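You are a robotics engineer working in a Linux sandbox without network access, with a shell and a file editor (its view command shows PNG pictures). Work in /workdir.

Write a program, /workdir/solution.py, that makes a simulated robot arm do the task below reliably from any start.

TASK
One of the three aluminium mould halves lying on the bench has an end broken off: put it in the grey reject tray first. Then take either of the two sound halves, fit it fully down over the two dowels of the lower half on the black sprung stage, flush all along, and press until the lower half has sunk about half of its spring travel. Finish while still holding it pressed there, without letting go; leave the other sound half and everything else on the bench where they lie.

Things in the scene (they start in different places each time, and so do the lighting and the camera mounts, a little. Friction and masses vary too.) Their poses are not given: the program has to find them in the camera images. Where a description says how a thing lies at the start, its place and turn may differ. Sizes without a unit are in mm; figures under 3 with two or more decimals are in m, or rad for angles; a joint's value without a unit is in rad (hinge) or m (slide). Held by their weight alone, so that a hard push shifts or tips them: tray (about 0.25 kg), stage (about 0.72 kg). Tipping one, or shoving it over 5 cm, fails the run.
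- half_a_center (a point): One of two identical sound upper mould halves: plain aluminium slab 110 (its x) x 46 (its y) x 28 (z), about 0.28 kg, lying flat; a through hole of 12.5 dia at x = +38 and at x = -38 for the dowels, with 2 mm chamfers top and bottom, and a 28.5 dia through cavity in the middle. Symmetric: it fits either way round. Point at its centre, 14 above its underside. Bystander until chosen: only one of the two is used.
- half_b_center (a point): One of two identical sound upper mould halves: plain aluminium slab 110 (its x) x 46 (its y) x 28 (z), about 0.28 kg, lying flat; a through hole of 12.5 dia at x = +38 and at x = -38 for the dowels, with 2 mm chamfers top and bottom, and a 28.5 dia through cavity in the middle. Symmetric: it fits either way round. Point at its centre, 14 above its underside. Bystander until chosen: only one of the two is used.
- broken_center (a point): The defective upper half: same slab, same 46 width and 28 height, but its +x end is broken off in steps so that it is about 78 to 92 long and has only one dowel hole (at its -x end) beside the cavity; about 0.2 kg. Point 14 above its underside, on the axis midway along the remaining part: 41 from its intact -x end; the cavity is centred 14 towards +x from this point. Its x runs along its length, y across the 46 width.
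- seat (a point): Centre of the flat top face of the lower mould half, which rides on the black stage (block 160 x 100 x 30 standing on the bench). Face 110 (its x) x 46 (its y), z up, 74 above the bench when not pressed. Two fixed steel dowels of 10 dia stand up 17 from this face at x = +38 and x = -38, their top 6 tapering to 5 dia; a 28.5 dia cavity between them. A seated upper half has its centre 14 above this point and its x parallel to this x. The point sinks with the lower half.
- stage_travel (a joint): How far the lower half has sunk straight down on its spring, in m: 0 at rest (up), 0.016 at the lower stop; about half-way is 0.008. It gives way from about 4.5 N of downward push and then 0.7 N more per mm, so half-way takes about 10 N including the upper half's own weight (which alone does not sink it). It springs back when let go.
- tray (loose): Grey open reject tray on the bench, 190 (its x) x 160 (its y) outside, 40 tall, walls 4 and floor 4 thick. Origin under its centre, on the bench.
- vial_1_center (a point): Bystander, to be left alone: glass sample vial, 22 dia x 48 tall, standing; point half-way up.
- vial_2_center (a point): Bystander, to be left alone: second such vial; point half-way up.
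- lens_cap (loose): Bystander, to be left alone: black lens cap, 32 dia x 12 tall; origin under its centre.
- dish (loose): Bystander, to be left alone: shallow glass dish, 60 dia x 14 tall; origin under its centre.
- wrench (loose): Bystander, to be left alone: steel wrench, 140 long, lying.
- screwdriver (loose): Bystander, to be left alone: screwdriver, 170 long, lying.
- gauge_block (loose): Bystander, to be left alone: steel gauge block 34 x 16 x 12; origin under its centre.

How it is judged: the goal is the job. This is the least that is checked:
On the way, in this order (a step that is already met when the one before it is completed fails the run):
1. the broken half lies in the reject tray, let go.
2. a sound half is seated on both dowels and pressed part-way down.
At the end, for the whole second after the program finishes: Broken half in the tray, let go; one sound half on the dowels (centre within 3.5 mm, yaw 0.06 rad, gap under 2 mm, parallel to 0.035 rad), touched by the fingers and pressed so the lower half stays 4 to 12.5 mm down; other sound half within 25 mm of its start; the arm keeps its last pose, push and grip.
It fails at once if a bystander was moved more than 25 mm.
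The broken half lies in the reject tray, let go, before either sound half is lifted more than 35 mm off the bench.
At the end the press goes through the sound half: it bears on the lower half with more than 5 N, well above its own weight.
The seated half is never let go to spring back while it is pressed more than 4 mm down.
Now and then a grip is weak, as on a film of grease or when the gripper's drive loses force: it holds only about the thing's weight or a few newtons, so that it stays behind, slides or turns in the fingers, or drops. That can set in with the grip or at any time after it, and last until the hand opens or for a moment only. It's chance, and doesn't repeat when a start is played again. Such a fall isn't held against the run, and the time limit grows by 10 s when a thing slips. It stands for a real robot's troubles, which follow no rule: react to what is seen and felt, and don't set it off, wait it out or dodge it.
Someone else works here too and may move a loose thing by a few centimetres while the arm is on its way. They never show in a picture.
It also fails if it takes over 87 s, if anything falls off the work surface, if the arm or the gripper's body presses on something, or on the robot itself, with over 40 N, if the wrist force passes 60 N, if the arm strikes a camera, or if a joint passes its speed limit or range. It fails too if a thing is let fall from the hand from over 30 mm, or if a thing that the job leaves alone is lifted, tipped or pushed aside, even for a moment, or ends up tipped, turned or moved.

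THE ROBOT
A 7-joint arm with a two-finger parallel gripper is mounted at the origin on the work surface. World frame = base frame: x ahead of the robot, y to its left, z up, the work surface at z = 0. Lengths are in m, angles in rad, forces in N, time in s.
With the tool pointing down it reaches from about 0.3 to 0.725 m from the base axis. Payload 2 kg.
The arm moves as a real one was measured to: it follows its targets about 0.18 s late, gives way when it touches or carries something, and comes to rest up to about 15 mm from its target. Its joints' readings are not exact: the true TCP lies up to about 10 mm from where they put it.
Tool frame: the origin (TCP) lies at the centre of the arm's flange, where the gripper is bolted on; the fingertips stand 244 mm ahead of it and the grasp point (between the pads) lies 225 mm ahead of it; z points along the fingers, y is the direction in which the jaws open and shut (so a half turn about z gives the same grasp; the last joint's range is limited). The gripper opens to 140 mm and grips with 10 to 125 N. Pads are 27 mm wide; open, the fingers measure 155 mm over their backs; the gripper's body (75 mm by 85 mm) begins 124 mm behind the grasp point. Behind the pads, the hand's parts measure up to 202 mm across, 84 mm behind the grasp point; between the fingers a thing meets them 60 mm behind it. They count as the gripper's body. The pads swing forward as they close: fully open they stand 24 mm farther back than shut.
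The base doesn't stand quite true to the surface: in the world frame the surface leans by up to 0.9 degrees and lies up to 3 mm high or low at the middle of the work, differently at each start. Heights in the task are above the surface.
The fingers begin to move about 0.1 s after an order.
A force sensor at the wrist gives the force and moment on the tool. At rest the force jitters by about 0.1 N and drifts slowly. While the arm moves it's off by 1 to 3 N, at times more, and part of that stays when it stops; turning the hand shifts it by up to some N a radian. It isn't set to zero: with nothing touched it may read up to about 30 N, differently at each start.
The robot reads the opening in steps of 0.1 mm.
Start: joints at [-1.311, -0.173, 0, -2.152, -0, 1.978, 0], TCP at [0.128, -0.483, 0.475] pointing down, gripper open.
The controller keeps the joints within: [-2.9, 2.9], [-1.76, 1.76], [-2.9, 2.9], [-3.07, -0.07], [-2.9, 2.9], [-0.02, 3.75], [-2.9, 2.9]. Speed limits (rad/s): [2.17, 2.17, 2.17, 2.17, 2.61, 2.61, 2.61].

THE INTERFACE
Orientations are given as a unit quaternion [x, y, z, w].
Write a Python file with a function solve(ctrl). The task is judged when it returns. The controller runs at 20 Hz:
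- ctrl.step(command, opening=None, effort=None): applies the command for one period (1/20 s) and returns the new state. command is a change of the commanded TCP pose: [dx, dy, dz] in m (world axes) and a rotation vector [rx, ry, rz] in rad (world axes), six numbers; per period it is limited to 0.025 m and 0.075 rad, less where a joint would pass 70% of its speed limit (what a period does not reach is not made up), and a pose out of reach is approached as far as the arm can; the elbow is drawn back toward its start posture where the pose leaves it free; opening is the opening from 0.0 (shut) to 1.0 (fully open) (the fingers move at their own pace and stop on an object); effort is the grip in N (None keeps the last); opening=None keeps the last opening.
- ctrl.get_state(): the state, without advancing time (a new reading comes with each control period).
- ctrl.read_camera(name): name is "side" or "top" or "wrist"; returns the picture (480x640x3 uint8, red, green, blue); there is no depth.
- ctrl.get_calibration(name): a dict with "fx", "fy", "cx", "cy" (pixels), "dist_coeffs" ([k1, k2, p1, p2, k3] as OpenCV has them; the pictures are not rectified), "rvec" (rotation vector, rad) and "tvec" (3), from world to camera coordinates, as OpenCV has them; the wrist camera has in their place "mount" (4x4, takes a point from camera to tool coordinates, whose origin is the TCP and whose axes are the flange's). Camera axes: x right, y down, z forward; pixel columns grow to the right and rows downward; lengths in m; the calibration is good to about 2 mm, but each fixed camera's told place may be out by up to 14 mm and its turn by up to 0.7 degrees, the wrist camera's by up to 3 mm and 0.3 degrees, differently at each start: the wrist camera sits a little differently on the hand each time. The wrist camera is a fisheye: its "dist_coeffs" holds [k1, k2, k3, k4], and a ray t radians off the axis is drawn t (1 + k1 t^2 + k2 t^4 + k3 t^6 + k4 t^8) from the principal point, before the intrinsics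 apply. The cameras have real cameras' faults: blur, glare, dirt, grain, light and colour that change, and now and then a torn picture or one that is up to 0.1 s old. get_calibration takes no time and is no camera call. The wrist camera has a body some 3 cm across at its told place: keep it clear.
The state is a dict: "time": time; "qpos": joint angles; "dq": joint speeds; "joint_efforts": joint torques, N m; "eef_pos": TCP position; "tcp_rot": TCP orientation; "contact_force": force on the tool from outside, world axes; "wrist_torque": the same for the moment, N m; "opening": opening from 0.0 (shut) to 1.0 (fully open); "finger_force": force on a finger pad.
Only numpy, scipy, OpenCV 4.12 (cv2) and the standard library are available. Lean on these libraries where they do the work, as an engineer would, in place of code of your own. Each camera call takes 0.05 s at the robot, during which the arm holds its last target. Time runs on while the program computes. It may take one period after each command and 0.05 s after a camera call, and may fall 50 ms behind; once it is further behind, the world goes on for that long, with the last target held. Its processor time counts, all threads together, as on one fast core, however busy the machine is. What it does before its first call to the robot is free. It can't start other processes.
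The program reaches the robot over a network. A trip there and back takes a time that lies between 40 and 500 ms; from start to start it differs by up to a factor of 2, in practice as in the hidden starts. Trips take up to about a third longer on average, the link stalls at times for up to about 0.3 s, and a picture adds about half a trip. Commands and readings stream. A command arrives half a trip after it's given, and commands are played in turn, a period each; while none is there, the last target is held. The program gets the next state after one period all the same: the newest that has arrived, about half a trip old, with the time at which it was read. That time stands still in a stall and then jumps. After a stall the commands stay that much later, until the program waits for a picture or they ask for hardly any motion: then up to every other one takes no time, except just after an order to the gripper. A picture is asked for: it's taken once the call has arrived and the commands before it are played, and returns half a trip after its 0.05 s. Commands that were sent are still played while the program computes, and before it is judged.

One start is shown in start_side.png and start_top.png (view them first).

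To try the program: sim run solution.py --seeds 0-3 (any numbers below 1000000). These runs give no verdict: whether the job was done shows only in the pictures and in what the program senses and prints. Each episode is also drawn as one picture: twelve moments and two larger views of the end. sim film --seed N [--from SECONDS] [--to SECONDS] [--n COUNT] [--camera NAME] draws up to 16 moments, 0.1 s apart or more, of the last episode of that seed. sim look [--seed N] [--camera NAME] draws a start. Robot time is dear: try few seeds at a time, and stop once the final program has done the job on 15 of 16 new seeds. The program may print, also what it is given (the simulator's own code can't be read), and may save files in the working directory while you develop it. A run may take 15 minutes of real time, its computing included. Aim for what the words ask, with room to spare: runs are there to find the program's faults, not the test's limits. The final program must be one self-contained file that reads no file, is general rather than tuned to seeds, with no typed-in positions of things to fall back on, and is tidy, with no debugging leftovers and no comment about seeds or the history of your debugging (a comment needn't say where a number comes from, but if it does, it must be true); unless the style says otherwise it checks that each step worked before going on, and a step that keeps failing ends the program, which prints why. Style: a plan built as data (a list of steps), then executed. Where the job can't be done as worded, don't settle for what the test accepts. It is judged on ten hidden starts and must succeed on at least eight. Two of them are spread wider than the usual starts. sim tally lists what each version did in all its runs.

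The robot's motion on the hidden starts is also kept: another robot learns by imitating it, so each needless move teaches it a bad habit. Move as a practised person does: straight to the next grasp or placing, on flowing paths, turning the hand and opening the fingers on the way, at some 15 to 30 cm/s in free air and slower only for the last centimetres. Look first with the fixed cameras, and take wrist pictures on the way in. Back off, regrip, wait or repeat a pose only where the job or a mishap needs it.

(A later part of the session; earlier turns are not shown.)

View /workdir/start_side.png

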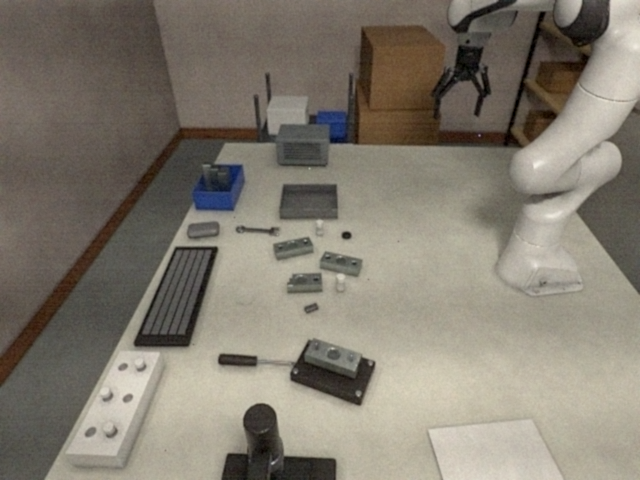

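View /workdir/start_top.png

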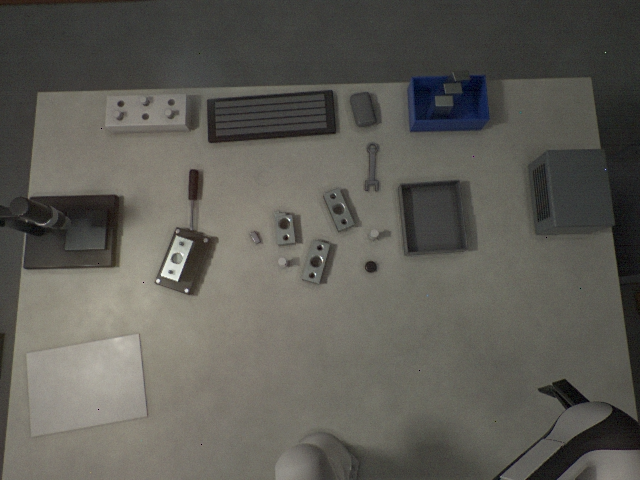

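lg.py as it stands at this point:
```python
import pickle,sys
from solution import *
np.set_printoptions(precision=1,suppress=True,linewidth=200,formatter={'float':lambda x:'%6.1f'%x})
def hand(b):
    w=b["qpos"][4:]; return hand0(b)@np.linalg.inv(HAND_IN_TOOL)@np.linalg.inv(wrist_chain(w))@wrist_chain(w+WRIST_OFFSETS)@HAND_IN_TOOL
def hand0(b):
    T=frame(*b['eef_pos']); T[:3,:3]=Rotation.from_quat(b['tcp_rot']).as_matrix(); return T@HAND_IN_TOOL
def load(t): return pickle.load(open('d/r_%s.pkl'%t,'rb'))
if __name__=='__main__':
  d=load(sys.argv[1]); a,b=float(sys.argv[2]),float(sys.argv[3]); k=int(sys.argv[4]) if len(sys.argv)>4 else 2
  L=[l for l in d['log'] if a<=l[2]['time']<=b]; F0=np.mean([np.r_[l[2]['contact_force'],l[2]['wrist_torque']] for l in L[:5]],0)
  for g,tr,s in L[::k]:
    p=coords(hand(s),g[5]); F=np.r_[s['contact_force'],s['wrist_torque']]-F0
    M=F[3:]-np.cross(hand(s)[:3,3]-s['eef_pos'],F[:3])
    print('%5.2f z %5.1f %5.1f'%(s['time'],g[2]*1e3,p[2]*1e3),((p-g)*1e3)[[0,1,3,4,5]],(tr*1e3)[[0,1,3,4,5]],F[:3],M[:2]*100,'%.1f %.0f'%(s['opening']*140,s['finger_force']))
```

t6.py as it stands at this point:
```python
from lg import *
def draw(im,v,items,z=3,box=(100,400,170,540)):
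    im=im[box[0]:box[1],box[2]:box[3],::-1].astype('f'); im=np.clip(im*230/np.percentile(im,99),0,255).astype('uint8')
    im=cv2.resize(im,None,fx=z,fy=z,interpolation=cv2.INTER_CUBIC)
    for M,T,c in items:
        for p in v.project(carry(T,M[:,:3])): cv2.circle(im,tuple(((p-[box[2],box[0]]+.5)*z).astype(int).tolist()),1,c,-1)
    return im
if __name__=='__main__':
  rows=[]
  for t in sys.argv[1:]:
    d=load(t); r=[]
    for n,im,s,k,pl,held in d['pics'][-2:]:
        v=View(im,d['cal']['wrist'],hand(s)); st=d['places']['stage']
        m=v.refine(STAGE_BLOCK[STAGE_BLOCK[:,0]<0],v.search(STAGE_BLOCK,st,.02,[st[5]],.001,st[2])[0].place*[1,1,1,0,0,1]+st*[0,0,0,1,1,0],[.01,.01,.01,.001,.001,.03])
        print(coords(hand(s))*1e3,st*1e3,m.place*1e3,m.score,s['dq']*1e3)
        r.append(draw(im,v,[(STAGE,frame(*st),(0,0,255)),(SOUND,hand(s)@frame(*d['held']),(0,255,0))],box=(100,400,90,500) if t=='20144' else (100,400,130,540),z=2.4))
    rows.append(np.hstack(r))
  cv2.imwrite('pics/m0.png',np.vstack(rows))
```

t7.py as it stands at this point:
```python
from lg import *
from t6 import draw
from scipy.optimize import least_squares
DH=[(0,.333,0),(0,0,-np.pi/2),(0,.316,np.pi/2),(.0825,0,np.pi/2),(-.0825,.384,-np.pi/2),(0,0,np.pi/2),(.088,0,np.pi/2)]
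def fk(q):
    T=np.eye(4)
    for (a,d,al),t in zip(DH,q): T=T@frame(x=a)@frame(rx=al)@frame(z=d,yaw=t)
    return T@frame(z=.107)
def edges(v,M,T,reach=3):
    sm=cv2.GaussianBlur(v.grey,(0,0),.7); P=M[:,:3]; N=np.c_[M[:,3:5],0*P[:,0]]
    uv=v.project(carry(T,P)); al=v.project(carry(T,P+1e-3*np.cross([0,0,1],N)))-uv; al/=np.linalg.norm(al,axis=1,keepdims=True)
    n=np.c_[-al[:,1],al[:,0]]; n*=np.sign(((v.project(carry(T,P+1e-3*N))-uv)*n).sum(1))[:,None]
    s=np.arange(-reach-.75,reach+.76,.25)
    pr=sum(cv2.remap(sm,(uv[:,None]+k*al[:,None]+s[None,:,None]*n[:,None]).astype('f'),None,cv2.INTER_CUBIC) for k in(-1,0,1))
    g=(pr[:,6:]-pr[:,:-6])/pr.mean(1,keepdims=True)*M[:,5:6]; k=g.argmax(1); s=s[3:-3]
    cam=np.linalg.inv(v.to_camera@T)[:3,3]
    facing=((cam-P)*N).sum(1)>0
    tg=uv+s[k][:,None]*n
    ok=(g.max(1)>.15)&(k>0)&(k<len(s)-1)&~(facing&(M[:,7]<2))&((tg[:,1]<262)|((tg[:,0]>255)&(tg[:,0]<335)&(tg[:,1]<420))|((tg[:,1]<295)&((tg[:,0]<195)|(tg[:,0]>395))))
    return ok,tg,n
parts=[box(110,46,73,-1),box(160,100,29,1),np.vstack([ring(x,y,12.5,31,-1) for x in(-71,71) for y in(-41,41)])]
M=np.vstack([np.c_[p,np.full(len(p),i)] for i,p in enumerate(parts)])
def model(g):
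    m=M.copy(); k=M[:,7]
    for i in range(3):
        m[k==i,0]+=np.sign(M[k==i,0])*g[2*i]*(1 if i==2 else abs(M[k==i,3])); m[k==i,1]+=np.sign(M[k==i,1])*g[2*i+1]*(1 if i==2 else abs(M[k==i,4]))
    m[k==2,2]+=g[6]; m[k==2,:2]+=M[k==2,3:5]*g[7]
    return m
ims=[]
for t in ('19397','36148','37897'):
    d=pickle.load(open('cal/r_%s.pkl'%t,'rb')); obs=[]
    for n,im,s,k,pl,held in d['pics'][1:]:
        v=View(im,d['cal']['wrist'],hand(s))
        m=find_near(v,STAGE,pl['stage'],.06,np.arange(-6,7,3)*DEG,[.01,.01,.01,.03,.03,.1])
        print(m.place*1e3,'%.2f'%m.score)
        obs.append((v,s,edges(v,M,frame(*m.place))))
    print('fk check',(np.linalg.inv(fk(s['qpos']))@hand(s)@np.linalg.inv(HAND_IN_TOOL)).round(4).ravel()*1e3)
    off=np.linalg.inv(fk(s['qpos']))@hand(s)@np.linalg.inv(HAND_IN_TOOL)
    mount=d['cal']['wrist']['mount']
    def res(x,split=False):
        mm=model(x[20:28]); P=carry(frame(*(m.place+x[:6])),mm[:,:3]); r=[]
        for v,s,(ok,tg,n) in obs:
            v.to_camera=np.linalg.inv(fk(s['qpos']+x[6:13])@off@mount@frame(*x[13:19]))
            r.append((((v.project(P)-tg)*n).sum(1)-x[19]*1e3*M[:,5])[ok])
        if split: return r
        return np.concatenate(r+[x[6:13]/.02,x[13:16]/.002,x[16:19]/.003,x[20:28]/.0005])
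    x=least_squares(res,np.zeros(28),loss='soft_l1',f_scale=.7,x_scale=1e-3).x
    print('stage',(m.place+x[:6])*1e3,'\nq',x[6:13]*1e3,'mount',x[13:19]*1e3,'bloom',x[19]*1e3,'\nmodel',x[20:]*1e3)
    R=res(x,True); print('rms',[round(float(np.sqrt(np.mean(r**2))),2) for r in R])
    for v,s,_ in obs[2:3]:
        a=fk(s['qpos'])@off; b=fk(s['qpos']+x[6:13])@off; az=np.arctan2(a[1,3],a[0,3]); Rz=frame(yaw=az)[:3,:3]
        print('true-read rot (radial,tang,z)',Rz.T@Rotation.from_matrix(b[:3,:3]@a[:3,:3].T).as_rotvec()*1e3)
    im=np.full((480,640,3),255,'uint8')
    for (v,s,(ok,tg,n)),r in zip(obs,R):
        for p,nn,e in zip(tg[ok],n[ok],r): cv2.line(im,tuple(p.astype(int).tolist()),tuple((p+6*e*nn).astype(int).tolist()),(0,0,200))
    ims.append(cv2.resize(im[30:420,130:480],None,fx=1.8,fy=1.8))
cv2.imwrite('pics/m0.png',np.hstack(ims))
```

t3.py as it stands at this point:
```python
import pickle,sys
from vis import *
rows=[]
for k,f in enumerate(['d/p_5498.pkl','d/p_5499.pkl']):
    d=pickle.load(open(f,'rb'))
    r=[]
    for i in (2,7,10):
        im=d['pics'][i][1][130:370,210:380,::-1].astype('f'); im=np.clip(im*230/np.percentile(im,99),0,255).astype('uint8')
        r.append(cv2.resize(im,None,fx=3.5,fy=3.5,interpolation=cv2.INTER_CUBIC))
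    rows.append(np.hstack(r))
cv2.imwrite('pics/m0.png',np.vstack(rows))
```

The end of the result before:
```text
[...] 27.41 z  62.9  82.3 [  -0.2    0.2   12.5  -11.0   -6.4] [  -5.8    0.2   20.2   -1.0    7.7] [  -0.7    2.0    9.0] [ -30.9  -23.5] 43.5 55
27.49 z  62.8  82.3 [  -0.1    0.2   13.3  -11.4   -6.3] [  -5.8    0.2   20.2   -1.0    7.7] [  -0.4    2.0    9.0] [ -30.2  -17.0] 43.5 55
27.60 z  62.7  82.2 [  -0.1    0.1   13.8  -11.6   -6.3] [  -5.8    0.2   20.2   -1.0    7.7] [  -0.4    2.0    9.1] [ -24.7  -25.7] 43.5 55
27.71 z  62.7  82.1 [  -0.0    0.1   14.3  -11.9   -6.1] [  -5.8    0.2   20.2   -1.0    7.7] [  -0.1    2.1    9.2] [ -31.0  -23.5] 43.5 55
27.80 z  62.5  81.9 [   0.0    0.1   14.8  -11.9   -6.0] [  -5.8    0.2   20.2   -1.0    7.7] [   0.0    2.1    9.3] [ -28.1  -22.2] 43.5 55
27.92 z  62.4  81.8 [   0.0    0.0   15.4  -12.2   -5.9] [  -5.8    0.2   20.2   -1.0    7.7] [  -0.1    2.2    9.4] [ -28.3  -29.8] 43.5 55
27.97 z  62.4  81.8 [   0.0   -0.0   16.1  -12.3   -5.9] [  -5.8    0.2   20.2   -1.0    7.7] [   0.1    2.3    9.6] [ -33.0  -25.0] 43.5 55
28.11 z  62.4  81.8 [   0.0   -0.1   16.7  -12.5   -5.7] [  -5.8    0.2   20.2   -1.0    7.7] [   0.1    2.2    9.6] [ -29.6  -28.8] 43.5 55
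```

```bash
cd /workdir; python3 lg.py 20144 22.5 40 2; python3 t6.py 36148 20144 >/dev/null
```

View /workdir/pics/m0.png

```text
22.50 z 110.9 111.9 [   6.0   -2.7    6.8   18.3   -9.3] [  -3.2    3.5    3.4  -19.3   15.9] [  -0.2   -0.1   -0.1] [   2.0   -3.7] 42.9 58
22.60 z 109.2 109.8 [   5.8   -2.1    6.1   13.9   -9.4] [  -3.7    2.9    2.3  -18.9   15.9] [   0.1   -0.2    0.1] [   3.0    0.4] 42.9 58
22.70 z 108.6 107.4 [   4.8   -0.9    5.2    8.6   -9.3] [  -4.3    3.5    2.2  -20.4   18.5] [  -0.3    0.3    0.1] [  -5.9   -4.4] 42.9 58
22.77 z 108.6 105.9 [   3.7    0.1    4.9    5.6   -9.2] [  -4.9    3.9    1.8  -21.8   21.2] [  -0.3    0.8    0.6] [ -16.5   -3.4] 42.9 58
22.91 z 108.6 105.6 [   3.0    0.4    3.2   -1.4   -9.5] [  -5.5    3.9    1.1  -22.0   22.9] [  -0.1    0.6    1.1] [ -10.5   -3.4] 42.9 58
22.99 z 108.6 105.5 [   2.8    0.4    2.6   -4.5   -9.3] [  -5.8    3.5    0.6  -19.8   24.1] [   0.3    0.1    1.3] [  -2.0   -1.4] 42.9 58
23.10 z 108.6 105.3 [   2.7    0.5    2.1   -8.1   -7.9] [  -6.2    3.1    0.2  -17.4   24.8] [  -0.0    0.1    1.5] [  -9.8   -7.0] 42.9 58
23.20 z 108.6 105.2 [   2.4    0.7    2.1  -10.5   -6.2] [  -6.6    3.1    0.2  -15.0   25.6] [   0.3    0.1    1.3] [  -8.6    4.0] 42.9 58
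23.27 z 108.6 105.2 [   2.1    1.0    2.5  -11.4   -5.3] [  -7.0    3.1   -0.1  -13.5   26.6] [   0.2    0.1    1.3] [  -8.5    1.1] 42.9 58
23.38 z 108.6 105.2 [   1.7    1.4    3.6  -11.8   -4.2] [  -7.2    2.9   -0.9  -11.9   27.2] [   0.3   -0.2    1.4] [  -2.4    8.2] 42.9 58
23.51 z 108.6 105.1 [   1.7    1.6    4.6  -12.3   -3.8] [  -7.4    2.4   -2.0   -9.8   27.7] [  -0.1   -0.3    1.4] [  -3.3    1.7] 42.9 58
23.57 z 108.6 105.1 [   1.7    1.6    5.0  -12.6   -3.7] [  -7.6    2.0   -3.1   -7.4   28.2] [  -0.1   -0.1    1.4] [  -7.7    4.1] 42.9 58
23.69 z 108.6 105.1 [   1.7    1.7    5.6  -13.0   -3.4] [  -8.0    1.8   -4.0   -4.9   28.8] [  -0.3   -0.3    1.6] [  -4.5    2.3] 42.9 58
23.81 z 108.6 105.1 [   1.7    1.6    5.2  -12.6   -1.9] [  -8.3    1.7   -4.8   -2.8   29.2] [  -0.0   -0.0    1.7] [ -10.7   -2.9] 42.9 58
23.88 z 108.6 105.1 [   1.7    1.6    4.7  -12.3   -0.8] [  -8.6    1.4   -5.4   -1.1   29.1] [  -0.0   -0.0    1.8] [  -9.3   -6.2] 42.9 58
23.95 z 108.6 105.1 [   1.6    1.6    4.0  -11.7    0.8] [  -8.8    1.1   -6.0    0.7   28.7] [  -0.0    0.1    2.1] [ -11.3   -8.4] 42.9 58
24.07 z 108.6 105.1 [   1.6    1.5    2.8  -10.8    3.3] [  -9.1    0.8   -6.5    2.5   28.0] [   0.3    0.3    1.8] [ -12.5   -3.8] 42.9 58
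24.17 z 108.6 105.2 [   1.5    1.5    1.7  -10.1    5.5] [  -9.3    0.6   -6.5    4.1   26.6] [   0.4   -0.2    1.8] [  -0.3   -3.4] 42.9 58
24.29 z 108.6 105.2 [   1.5    1.4    0.6   -9.3    7.8] [  -9.6    0.4   -6.5    5.6   25.1] [  -0.1    0.3    2.0] [  -7.4  -16.1] 42.9 58
24.41 z 108.3 105.2 [   1.4    1.3   -0.2   -8.8    9.4] [  -9.8    0.2   -6.3    6.9   23.2] [   0.3    0.6    2.2] [  -9.7   -9.1] 42.9 58
24.50 z 106.7 105.2 [   1.3    1.3   -0.7   -8.4   10.5] [ -10.0    0.0   -6.1    8.2   21.2] [   0.2    0.5    2.3] [  -6.4  -11.2] 42.9 58
24.58 z 104.5 105.2 [   1.3    1.2   -0.9   -8.1   11.2] [ -10.2   -0.2   -6.0    9.6   19.4] [   0.2    0.5    2.3] [  -2.8  -10.1] 42.9 58
24.70 z 102.3 105.1 [   1.2    1.0   -1.1   -7.9   11.8] [ -10.4   -0.4   -5.8   10.9   17.3] [   0.4    0.5    2.5] [   1.6   -3.2] 42.9 58
24.78 z 100.1 105.1 [   1.1    0.9   -1.1   -7.9   12.0] [ -10.6   -0.5   -5.5   12.2   15.3] [   0.0    0.6    2.5] [  -0.7  -14.3] 42.9 58
24.90 z  97.9 105.1 [   1.0    0.8   -1.1   -7.8   12.2] [ -10.7   -0.6   -5.3   13.5   13.2] [   0.1    0.7    2.5] [  -3.2  -10.0] 42.9 58
24.98 z  95.7 105.1 [   0.9    0.6   -1.2   -7.7   12.3] [ -10.9   -0.7   -5.2   14.8   11.1] [   0.1    0.8    2.0] [  -5.8  -10.9] 42.9 58
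25.08 z  93.6 104.9 [   0.5    0.4   -1.1   -7.3   12.2] [ -10.9   -0.7   -5.0   16.0    9.1] [   0.2    0.7    2.5] [  -8.7  -14.3] 42.9 58
25.15 z  92.6 104.7 [   0.2    0.3   -0.9   -7.0   12.1] [ -10.9   -0.8   -4.8   17.1    7.1] [   0.6    0.7    3.1] [ -10.0   -9.7] 42.9 58
25.31 z  91.7 102.2 [  -2.7   -0.1   -0.1   -1.2   12.2] [ -10.9   -0.8   -4.8   17.6    6.1] [  -0.1   -1.6    0.9] [ -14.7  -10.5] 42.9 58
25.36 z  89.9 100.4 [  -4.2   -0.5    0.5    2.2   11.8] [ -10.9   -0.8   -4.8   17.6    6.1] [   1.0   -1.1    0.6] [ -15.0   -8.1] 42.9 58
25.48 z  88.1  96.7 [  -5.5   -0.4    3.4    6.7   11.0] [ -10.9   -0.8   -4.8   17.6    6.1] [   1.3   -0.8    0.2] [  -7.4  -10.8] 42.9 58
25.59 z  86.3  93.4 [  -5.5    0.3    4.9    9.4   12.2] [ -10.9   -0.8   -4.8   17.6    6.1] [   0.8   -1.0   -0.0] [ -19.6  -15.8] 42.9 58
25.70 z  84.5  91.7 [  -5.6    0.3    5.3   10.6   12.6] [ -10.9   -0.8   -4.8   17.6    6.1] [   0.8   -1.2   -0.1] [  -7.9  -16.9] 42.9 58
25.78 z  82.7  90.8 [  -5.6    0.3    5.7   10.9   12.7] [ -10.9   -0.8   -4.8   17.6    6.1] [   0.8   -0.5    0.3] [ -21.0  -15.1] 42.9 58
25.91 z  80.9  89.5 [  -5.6    0.3    6.2   11.5   12.8] [ -10.9   -0.8   -4.8   17.6    6.1] [  -0.3   -0.1    3.3] [  -8.7  -17.8] 42.9 58
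26.00 z  79.1  89.5 [  -5.6    0.3    6.4   11.2   12.7] [ -10.9   -0.8   -4.8   17.6    6.1] [  -0.6    0.4    3.4] [ -14.5  -16.1] 42.9 58
26.10 z  77.3  89.4 [  -5.6    0.3    6.6   11.1   12.7] [ -10.9   -0.8   -4.8   17.6    6.1] [  -0.5    0.4    3.4] [ -16.8  -15.2] 42.9 58
26.19 z  75.5  89.3 [  -5.6    0.3    6.7   10.9   12.7] [ -10.9   -0.8   -4.8   17.6    6.1] [  -1.1    0.4    4.4] [ -10.8  -21.4] 42.9 59
26.30 z  73.7  88.8 [  -5.6    0.3    6.5   10.3   12.8] [ -10.9   -0.8   -4.8   17.6    6.1] [  -0.9    0.5    4.5] [ -14.5  -19.5] 42.9 59
26.38 z  71.9  88.4 [  -5.5    0.3    6.4   10.1   12.9] [ -10.9   -0.8   -4.8   17.6    6.1] [  -0.7    0.2    5.0] [  -6.5  -15.5] 42.9 59
26.50 z  70.1  87.4 [  -5.4    0.2    5.9    9.4   13.0] [ -10.9   -0.8   -4.8   17.6    6.1] [  -1.2    0.7    5.6] [ -17.9  -24.7] 42.9 59
26.60 z  68.3  86.6 [  -5.3    0.2    5.7    9.4   13.1] [ -10.9   -0.8   -4.8   17.6    6.1] [  -1.1    0.5    6.3] [  -8.5  -20.6] 42.9 59
26.71 z  66.5  85.6 [  -5.2    0.2    5.6    9.4   13.2] [ -10.9   -0.8   -4.8   17.6    6.1] [  -1.1    0.6    6.7] [ -11.0  -21.1] 42.9 59
26.80 z  64.7  84.9 [  -5.1    0.1    5.6    9.6   13.2] [ -10.9   -0.8   -4.8   17.6    6.1] [  -1.1    0.4    7.0] [  -7.0  -22.7] 42.9 59
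26.91 z  62.9  84.0 [  -5.0    0.1    5.5    9.6   13.1] [ -10.9   -0.8   -4.8   17.6    6.1] [  -1.2    0.5    7.7] [  -7.4  -26.1] 42.9 59
26.99 z  61.7  83.4 [  -4.9    0.1    5.3    9.7   13.0] [ -10.9   -0.8   -4.8   17.6    6.1] [  -1.0    0.5    8.0] [  -7.3  -21.8] 42.9 59
27.09 z  60.7  82.5 [  -4.8    0.1    5.1    9.6   13.0] [ -10.9   -0.8   -4.8   17.6    6.1] [  -1.5    0.7    8.3] [ -10.5  -35.0] 42.9 59
27.19 z  59.8  81.7 [  -4.6    0.0    4.8    9.7   12.8] [ -10.9   -0.8   -4.8   17.6    6.1] [  -1.7    0.6    8.9] [  -6.4  -40.2] 42.9 59
27.27 z  59.0  81.1 [  -4.5    0.0    4.5   10.3   12.8] [ -10.9   -0.8   -4.8   17.6    6.1] [  -1.8    0.8    9.4] [  -8.6  -42.1] 42.9 59
27.41 z  58.3  80.1 [  -4.3   -0.0    4.0   10.5   12.6] [ -10.9   -0.8   -4.8   17.6    6.1] [  -1.8    0.9    9.6] [  -8.6  -43.4] 42.9 59
27.48 z  57.7  79.7 [  -4.1   -0.1    3.9   11.5   12.5] [ -10.9   -0.8   -4.8   17.6    6.1] [  -1.6    0.8    9.9] [  -9.1  -40.0] 42.9 59
27.59 z  56.9  79.2 [  -3.9   -0.2    3.7   12.3   12.4] [ -10.9   -0.8   -4.8   17.6    6.1] [  -1.5    0.8    9.8] [  -3.9  -36.4] 42.9 59
27.71 z  56.3  78.6 [  -3.8   -0.3    3.4   12.8   12.3] [ -10.9   -0.8   -4.8   17.6    6.1] [  -1.6    0.7   10.6] [   2.5  -39.7] 42.9 59
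27.80 z  56.1  78.2 [  -3.6   -0.3    2.9   13.6   12.2] [ -10.9   -0.8   -4.8   17.6    6.1] [  -1.7    1.1   11.0] [  -4.5  -43.2] 42.9 59
27.88 z  56.0  77.7 [  -3.4   -0.4    2.3   14.6   12.1] [ -10.9   -0.8   -4.8   17.6    6.1] [  -1.7    1.2   11.4] [  -2.7  -41.3] 42.9 59
28.01 z  56.1  77.0 [  -3.2   -0.5    1.5   14.9   11.9] [ -10.9   -0.8   -4.8   17.6    6.1] [  -1.7    1.3   11.5] [  -1.2  -39.5] 42.9 59
28.10 z  56.1  76.6 [  -3.0   -0.6    0.9   15.6   11.8] [ -10.9   -0.8   -4.8   17.6    6.1] [  -1.9    1.4   11.9] [   0.4  -42.3] 42.9 59
28.18 z  56.1  76.2 [  -2.8   -0.7    0.3   16.7   11.7] [ -10.9   -0.8   -4.8   17.6    6.1] [  -1.6    1.6   12.1] [  -6.6  -37.7] 42.9 59
28.27 z  56.1  75.9 [  -2.6   -0.8   -0.1   17.5   11.6] [ -10.9   -0.8   -4.8   17.6    6.1] [  -1.9    1.5   12.4] [   2.6  -43.3] 42.9 59
28.40 z  56.4  75.7 [  -2.4   -1.0   -0.6   18.3   11.4] [ -10.9   -0.8   -4.8   17.6    6.1] [  -1.6    1.7   12.6] [   1.0  -34.8] 42.9 59
```

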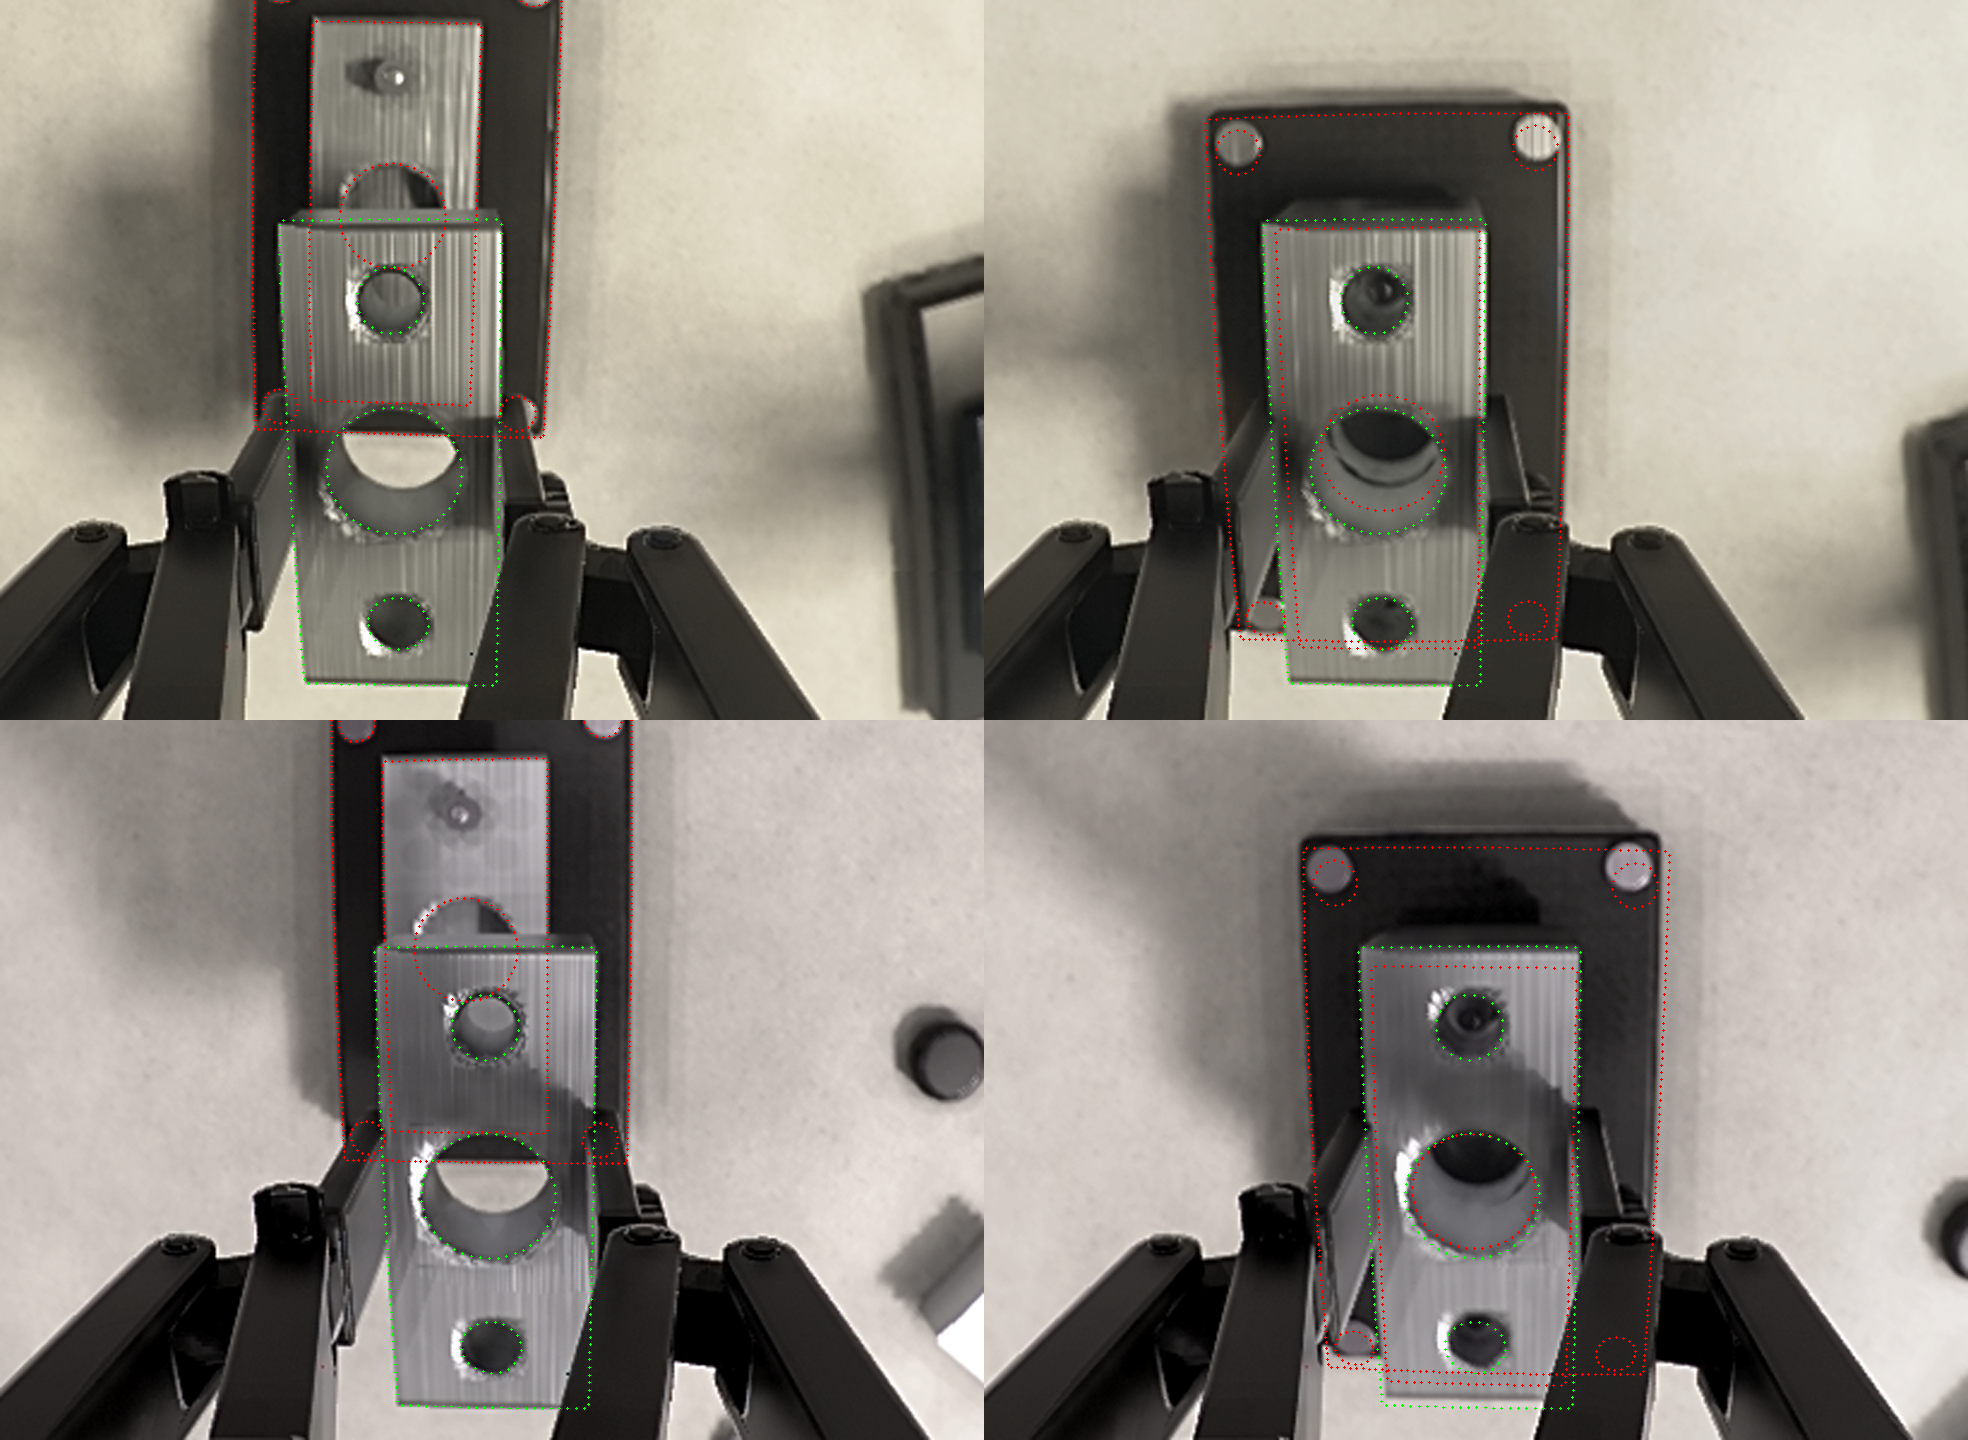

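```bash
cd /workdir; cat > t10.py <<'E'
from lg import *
exec(open('t7.py').read().split('def edges')[0].split('least_squares\n')[1])
def jac(q):
    T=np.eye(4); Z=[];O=[]
    for (a,d,al),t in zip(DH,q): T=T@frame(x=a)@frame(rx=al)@frame(z=d,yaw=t); Z.append(T[:3,2]);O.append(T[:3,3])
    p=(T@frame(z=.107))[:3,3]; return np.vstack([np.cross(Z,p-np.array(O)).T,np.array(Z).T])
np.set_printoptions(formatter={'float':lambda x:'%5.2f'%x})
def show(Tc,s):
    q=s['qpos']; J=jac(q); K=np.diag([40,30,50,25,35,25,10.])+J.T@np.diag([750,750,750,15,15,15.])@J
    T=hand0(s)@np.linalg.inv(HAND_IN_TOOL); e=np.r_[Tc[:3,3]-T[:3,3],Rotation.from_matrix(Tc[:3,:3]@T[:3,:3].T).as_rotvec()]
    return K@np.linalg.pinv(J)@e
for t in ('19397','36148','37897'):
    d=pickle.load(open('cal/r_%s.pkl'%t,'rb')); prev=None
    for n,im,s,k,pl,held in d['pics'][1:]:
        g=d['log'][k-1][0]; dq=s['qpos']-d['log'][k-22][2]['qpos']
        print(show(frame(*g)@np.linalg.inv(HAND_IN_TOOL),s),dq,s['joint_efforts'])
    print()
for f in ['d/p_5498.pkl','d/p_5499.pkl']:
    d=pickle.load(open(f,'rb'))
    for j in (1,2,4,6,7,9,10):
        s=d['pics'][j][3]; L=[l for l in d['log'] if l[2]['time']<s['time']]; p,q,_=L[-1]; T=frame(*p); T[:3,:3]=Rotation.from_quat(q).as_matrix()
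        print(show(T,s),s['qpos']-L[-22][2]['qpos'])
np.set_printoptions(formatter={'float':lambda x:'%6.1f'%x})
for t in ('36148','20144'):
  d=load(t)
  for n,im,s,k,pl,held in d['pics'][-2:]:
    v=View(im,d['cal']['wrist'],np.eye(4)); h=d['held']; m=find_in_hand(v,h); print('fit',m.place*1e3)
    p=m.place.copy(); p[4]=h[4]
    rings=HELD[abs(HELD[:,1])<.02]; rings=rings[abs(rings[:,0])<.05]; holes=rings[abs(rings[:,0])>.025]; edge=HELD[(abs(HELD[:,1])>.022)|(abs(HELD[:,0])>.054)]
    for nm,O in (('all',np.vstack([HELD,v.facing(FOOT['sound'],p)])),('rings',rings),('holes',holes),('edge',edge)):
        print('  ',nm,v.refine(O,p,[.01,.004,.02,.001,.001,.01]).place*1e3)
E
python3 t10.py
```

```text
[-0.28  1.01 -0.15  1.53 -0.01 -0.13  0.39] [ 0.22  0.07  0.02  0.08  0.00 -0.00  0.20] [ 0.72 -25.18 -1.71 24.86  0.58  2.20  0.52]
[-0.48 -0.06 -0.61  1.63 -0.76  0.51 -0.13] [ 0.05  0.23 -0.08  0.03 -0.03  0.19 -0.00] [ 0.70 -34.26 -0.23 23.73 -0.03  2.84 -0.03]
[-0.71 -1.81 -0.62 -1.95 -0.66  0.02 -0.66] [ 0.06 -0.01 -0.01 -0.02 -0.00  0.00 -0.52] [ 0.68 -35.02 -0.21 21.16 -0.01  2.78 -0.53]
[-0.60  0.25 -0.64  0.84  0.21 -0.31 -0.67] [ 0.04 -0.12 -0.04  0.14  0.00 -0.25 -0.00] [ 0.73 -30.28 -0.86 24.38  0.90  2.11 -0.53]
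[ 0.04 -1.75 -0.05 -2.12  1.04  0.16  0.37] [ 0.07 -0.07  0.01 -0.29 -0.00  0.21  0.05] [ 0.74 -28.46 -1.09 21.35  1.49  2.94  0.53]
[-1.34  0.75 -0.75  1.45  0.46 -0.21 -0.68] [-0.07  0.29 -0.06  0.36 -0.00 -0.07 -0.12] [-0.45 -37.62  0.31 24.36  1.05  2.11 -0.53]
[-1.09 -1.37 -1.14 -2.04  0.06  0.19 -0.67] [-0.01 -0.25 -0.00 -0.32 -0.00  0.05 -0.01] [-0.81 -30.95  0.42 21.50  0.72  2.94 -0.53]
[-0.09  0.72 -0.27  1.49 -0.10 -0.21  0.39] [ 0.09  0.18  0.05  0.23  0.00 -0.03  0.13] [ 0.72 -35.52 -0.30 24.26  0.64  2.10  0.51]
[-1.42 -1.91 -1.68 -1.92  0.02  0.24 -0.67] [-0.00 -0.13 -0.04 -0.18 -0.00  0.06 -0.59] [-0.59 -27.36 -0.67 20.76  0.58  2.98 -0.53]
[-1.23  0.54 -1.50  1.85 -0.11 -0.08 -0.67] [-0.04 -0.00 -0.03  0.26  0.00 -0.25 -0.06] [-0.79 -26.34  0.19 24.87  0.65  2.21 -0.52]

[ 0.80 -2.09  0.88  2.30  0.11 -0.14  0.26] [ 0.43  0.59 -0.15  0.40 -0.43  0.03  0.57] [ 0.72 -27.15  1.17 24.88  0.82  2.18  0.39]
[ 0.40 -2.54  0.66 -1.68  0.99  0.33 -0.65] [ 0.20 -0.03 -0.28 -0.28  0.02  0.25 -0.05] [ 0.78 -31.51  0.07 20.86  1.56  3.02 -0.52]
[ 0.35  0.34  0.55  1.59 -0.14 -0.15 -0.62] [ 0.08  0.11 -0.09  0.15 -0.02 -0.04 -0.66] [ 0.76 -37.18  0.91 23.78  0.72  2.18 -0.53]
[ 0.37 -0.17  0.73  1.06  0.97 -0.21 -0.64] [ 0.06 -0.08 -0.06  0.17  0.02 -0.24 -0.02] [ 0.83 -36.65 -0.04 24.53  1.76  2.17 -0.54]
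[ 1.18 -0.01  1.03  1.52  0.55  0.32  0.37] [ 0.09  0.24 -0.03  0.13  0.00  0.10  0.03] [ 0.87 -43.98  0.62 24.62  1.47  2.62  0.45]
[-0.53 -2.06 -0.31 -2.01  1.03  0.25 -0.65] [-0.08 -0.30 -0.06 -0.41  0.01  0.11 -0.12] [-0.55 -34.76 -0.12 21.46  1.67  3.00 -0.54]
[ 0.89  0.58  0.89  1.55  0.70  0.37  0.40] [ 0.09  0.03  0.07  0.04  0.01  0.01  0.12] [ 0.93 -33.67 -0.33 24.02  1.36  2.67  0.51]
[ 0.35  0.61  1.19  1.44  0.99 -0.15 -0.65] [-0.09  0.22 -0.06  0.30  0.00 -0.08 -0.13] [-0.03 -41.53  0.74 24.52  1.63  2.16 -0.52]
[ 0.41 -1.96  0.70 -1.98 -0.34  0.20 -0.62] [ 0.06 -0.01  0.01 -0.04 -0.02  0.03 -0.46] [ 0.88 -42.58  1.16 21.47  0.56  2.90 -0.54]
[ 0.40 -1.01  0.62 -1.88  1.06 -0.42 -0.66] [ 0.01 -0.25 -0.06 -0.06  0.02 -0.18 -0.06] [ 0.91 -35.08 -0.40 22.40  1.74  2.32 -0.53]

[-0.26  0.84 -0.32  1.70 -0.79 -0.08  0.41] [ 0.20  0.14 -0.05  0.16 -0.01 -0.03  0.25] [ 0.09 -30.25 -1.12 25.03 -0.05  2.23  0.52]
[-0.74 -1.41 -0.62  0.34 -0.70  0.57 -0.63] [ 0.03  0.16 -0.09 -0.01 -0.02  0.16 -0.03] [-0.03 -38.54 -0.38 23.00  0.14  3.08 -0.53]
[-0.77  1.03 -0.55  1.46 -0.32 -0.16 -0.63] [ 0.05  0.03 -0.02  0.03 -0.01 -0.00 -0.38] [-0.09 -38.01  0.23 24.05  0.62  2.18 -0.53]
[-0.76  0.61 -0.24  0.79  0.84 -0.27 -0.64] [ 0.05 -0.07 -0.05  0.16  0.01 -0.22 -0.01] [-0.03 -37.32 -0.62 24.48  1.72  2.13 -0.53]
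[-0.19 -1.26 -0.02 -1.59  0.85  0.26  0.38] [ 0.09  0.00 -0.00 -0.18  0.00  0.17  0.08] [-0.01 -38.45 -0.65 22.11  1.61  2.96  0.48]
[-0.98  1.13  0.05  1.32  0.92 -0.20 -0.66] [-0.09  0.12 -0.04  0.17  0.02 -0.04 -0.13] [-0.96 -41.28  0.02 24.61  1.56  2.12 -0.51]
[-0.20 -1.51 -0.14 -1.99  0.79  0.20  0.40] [ 0.03 -0.21  0.02 -0.29 -0.00  0.07  0.03] [-0.49 -36.05 -0.54 21.72  1.39  2.95  0.54]
[ 0.07  1.16 -0.12  1.25  0.20 -0.22  0.41] [ 0.05  0.28  0.01  0.40  0.00 -0.12  0.05] [-0.27 -44.31 -0.15 24.77  0.99  2.12  0.52]
[-0.57 -1.83 -0.38 -1.93 -0.09  0.22 -0.67] [-0.00 -0.11  0.00 -0.18 -0.00  0.07 -0.41] [ 0.16 -34.82 -0.81 21.08  0.54  2.95 -0.54]
[-1.27  0.16 -1.20  1.25  0.50 -0.23 -0.68] [-0.02 -0.05 -0.05  0.17  0.00 -0.21 -0.08] [-0.66 -32.00 -1.19 24.55  1.19  2.12 -0.53]

[-0.14 -0.16  0.62  1.58  0.39 -0.14 -0.59] [ 0.20  0.16 -0.17  0.26  0.02 -0.09 -0.11]
[-0.44 -1.93  0.62 -0.23  0.28  0.43 -0.55] [ 0.06  0.08 -0.09 -0.04  0.05  0.11 -0.02]
[ 0.60 -1.61 -0.11 -2.30  0.72  0.14 -0.63] [ 0.12 -0.31 -0.02 -0.39  0.04  0.09 -0.24]
[-0.66  0.60 -0.66  1.59  0.92 -0.20  0.38] [-0.17  0.15  0.07  0.19  0.04 -0.05  0.03]
[-0.76 -0.53 -0.65 -1.11  0.92  0.34  0.27] [-0.08  0.09  0.08 -0.06  0.01  0.13  0.00]
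[ 0.33  0.46  0.03  1.67 -0.60  0.16  0.39] [ 0.18  0.11 -0.03  0.11 -0.01  0.00  0.51]
[ 0.42 -1.07 -0.05 -0.77 -0.54  0.47  0.35] [ 0.05  0.11 -0.05 -0.03  0.00  0.13  0.00]
[ 0.26  0.09  0.15  1.75 -0.40  0.22  0.31] [ 0.31  0.21 -0.18  0.18 -0.12  0.00  0.23]
[ 0.34 -1.09  0.13 -0.65 -0.30  0.49  0.33] [ 0.15  0.12 -0.16 -0.03 -0.02  0.14  0.01]
[ 0.53  0.42  0.40 -2.32  0.55  0.27 -0.63] [ 0.25 -0.00 -0.04 -0.02  0.00  0.03 -0.33]
[-0.75  0.64 -1.19  1.49  0.93 -0.20 -0.67] [-0.26  0.18  0.10  0.19  0.08 -0.04 -0.27]
[-0.96 -0.48 -1.00 -1.20  1.00  0.34 -0.67] [-0.14  0.10  0.13 -0.06  0.03  0.14 -0.02]
[ 0.21  0.64  0.72  1.30 -0.35  0.66  0.34] [ 0.23  0.03  0.02  0.00  0.02  0.04  0.38]
[ 0.32 -0.16  0.61 -1.51 -0.75  0.32  0.36] [ 0.10  0.15 -0.09 -0.05 -0.04  0.18  0.03]
fit [   1.7    0.8   -9.7    0.2    8.7    4.2]
   all [   2.5    0.7  -10.7    0.2  -15.8    5.1]
   rings [   3.2    0.7  -12.5    0.2  -16.1    7.1]
   holes [   3.2    0.6  -13.1    0.2  -16.1    6.2]
   edge [   2.4    0.7  -10.3    0.2  -16.1    2.3]
fit [   1.3    0.9   -8.9   -0.0   10.3    1.7]
   all [   2.4    0.8  -10.3   -0.0  -15.9    3.6]
   rings [   3.0    0.8  -11.8   -0.0  -16.0    4.6]
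   holes [   2.9    0.8  -12.5   -0.0  -16.1    4.5]
   edge [  -0.4    1.2   -6.7   -0.0  -16.1    7.8]
fit [   3.0    0.4  -10.3   -0.1    3.2   -3.9]
   all [   3.3    0.3  -10.5   -0.1   -6.0   -2.9]
   rings [   3.5    0.3  -11.2   -0.1   -6.1   -2.6]
   holes [   3.4    0.3  -11.5   -0.1   -6.1   -2.4]
   edge [   4.9    0.0  -12.4   -0.1   -6.1   -8.1]
fit [   1.9    0.6  -12.1   -0.0   24.5    3.1]
   all [   3.5    0.3  -14.3   -0.0   -6.0    3.5]
   rings [   3.4    0.6  -14.1   -0.0   -6.1    6.3]
   holes [   3.3    0.6  -14.4   -0.0   -6.1    6.0]
   edge [   5.2    0.0  -16.5   -0.0   -6.1   -0.1]
```

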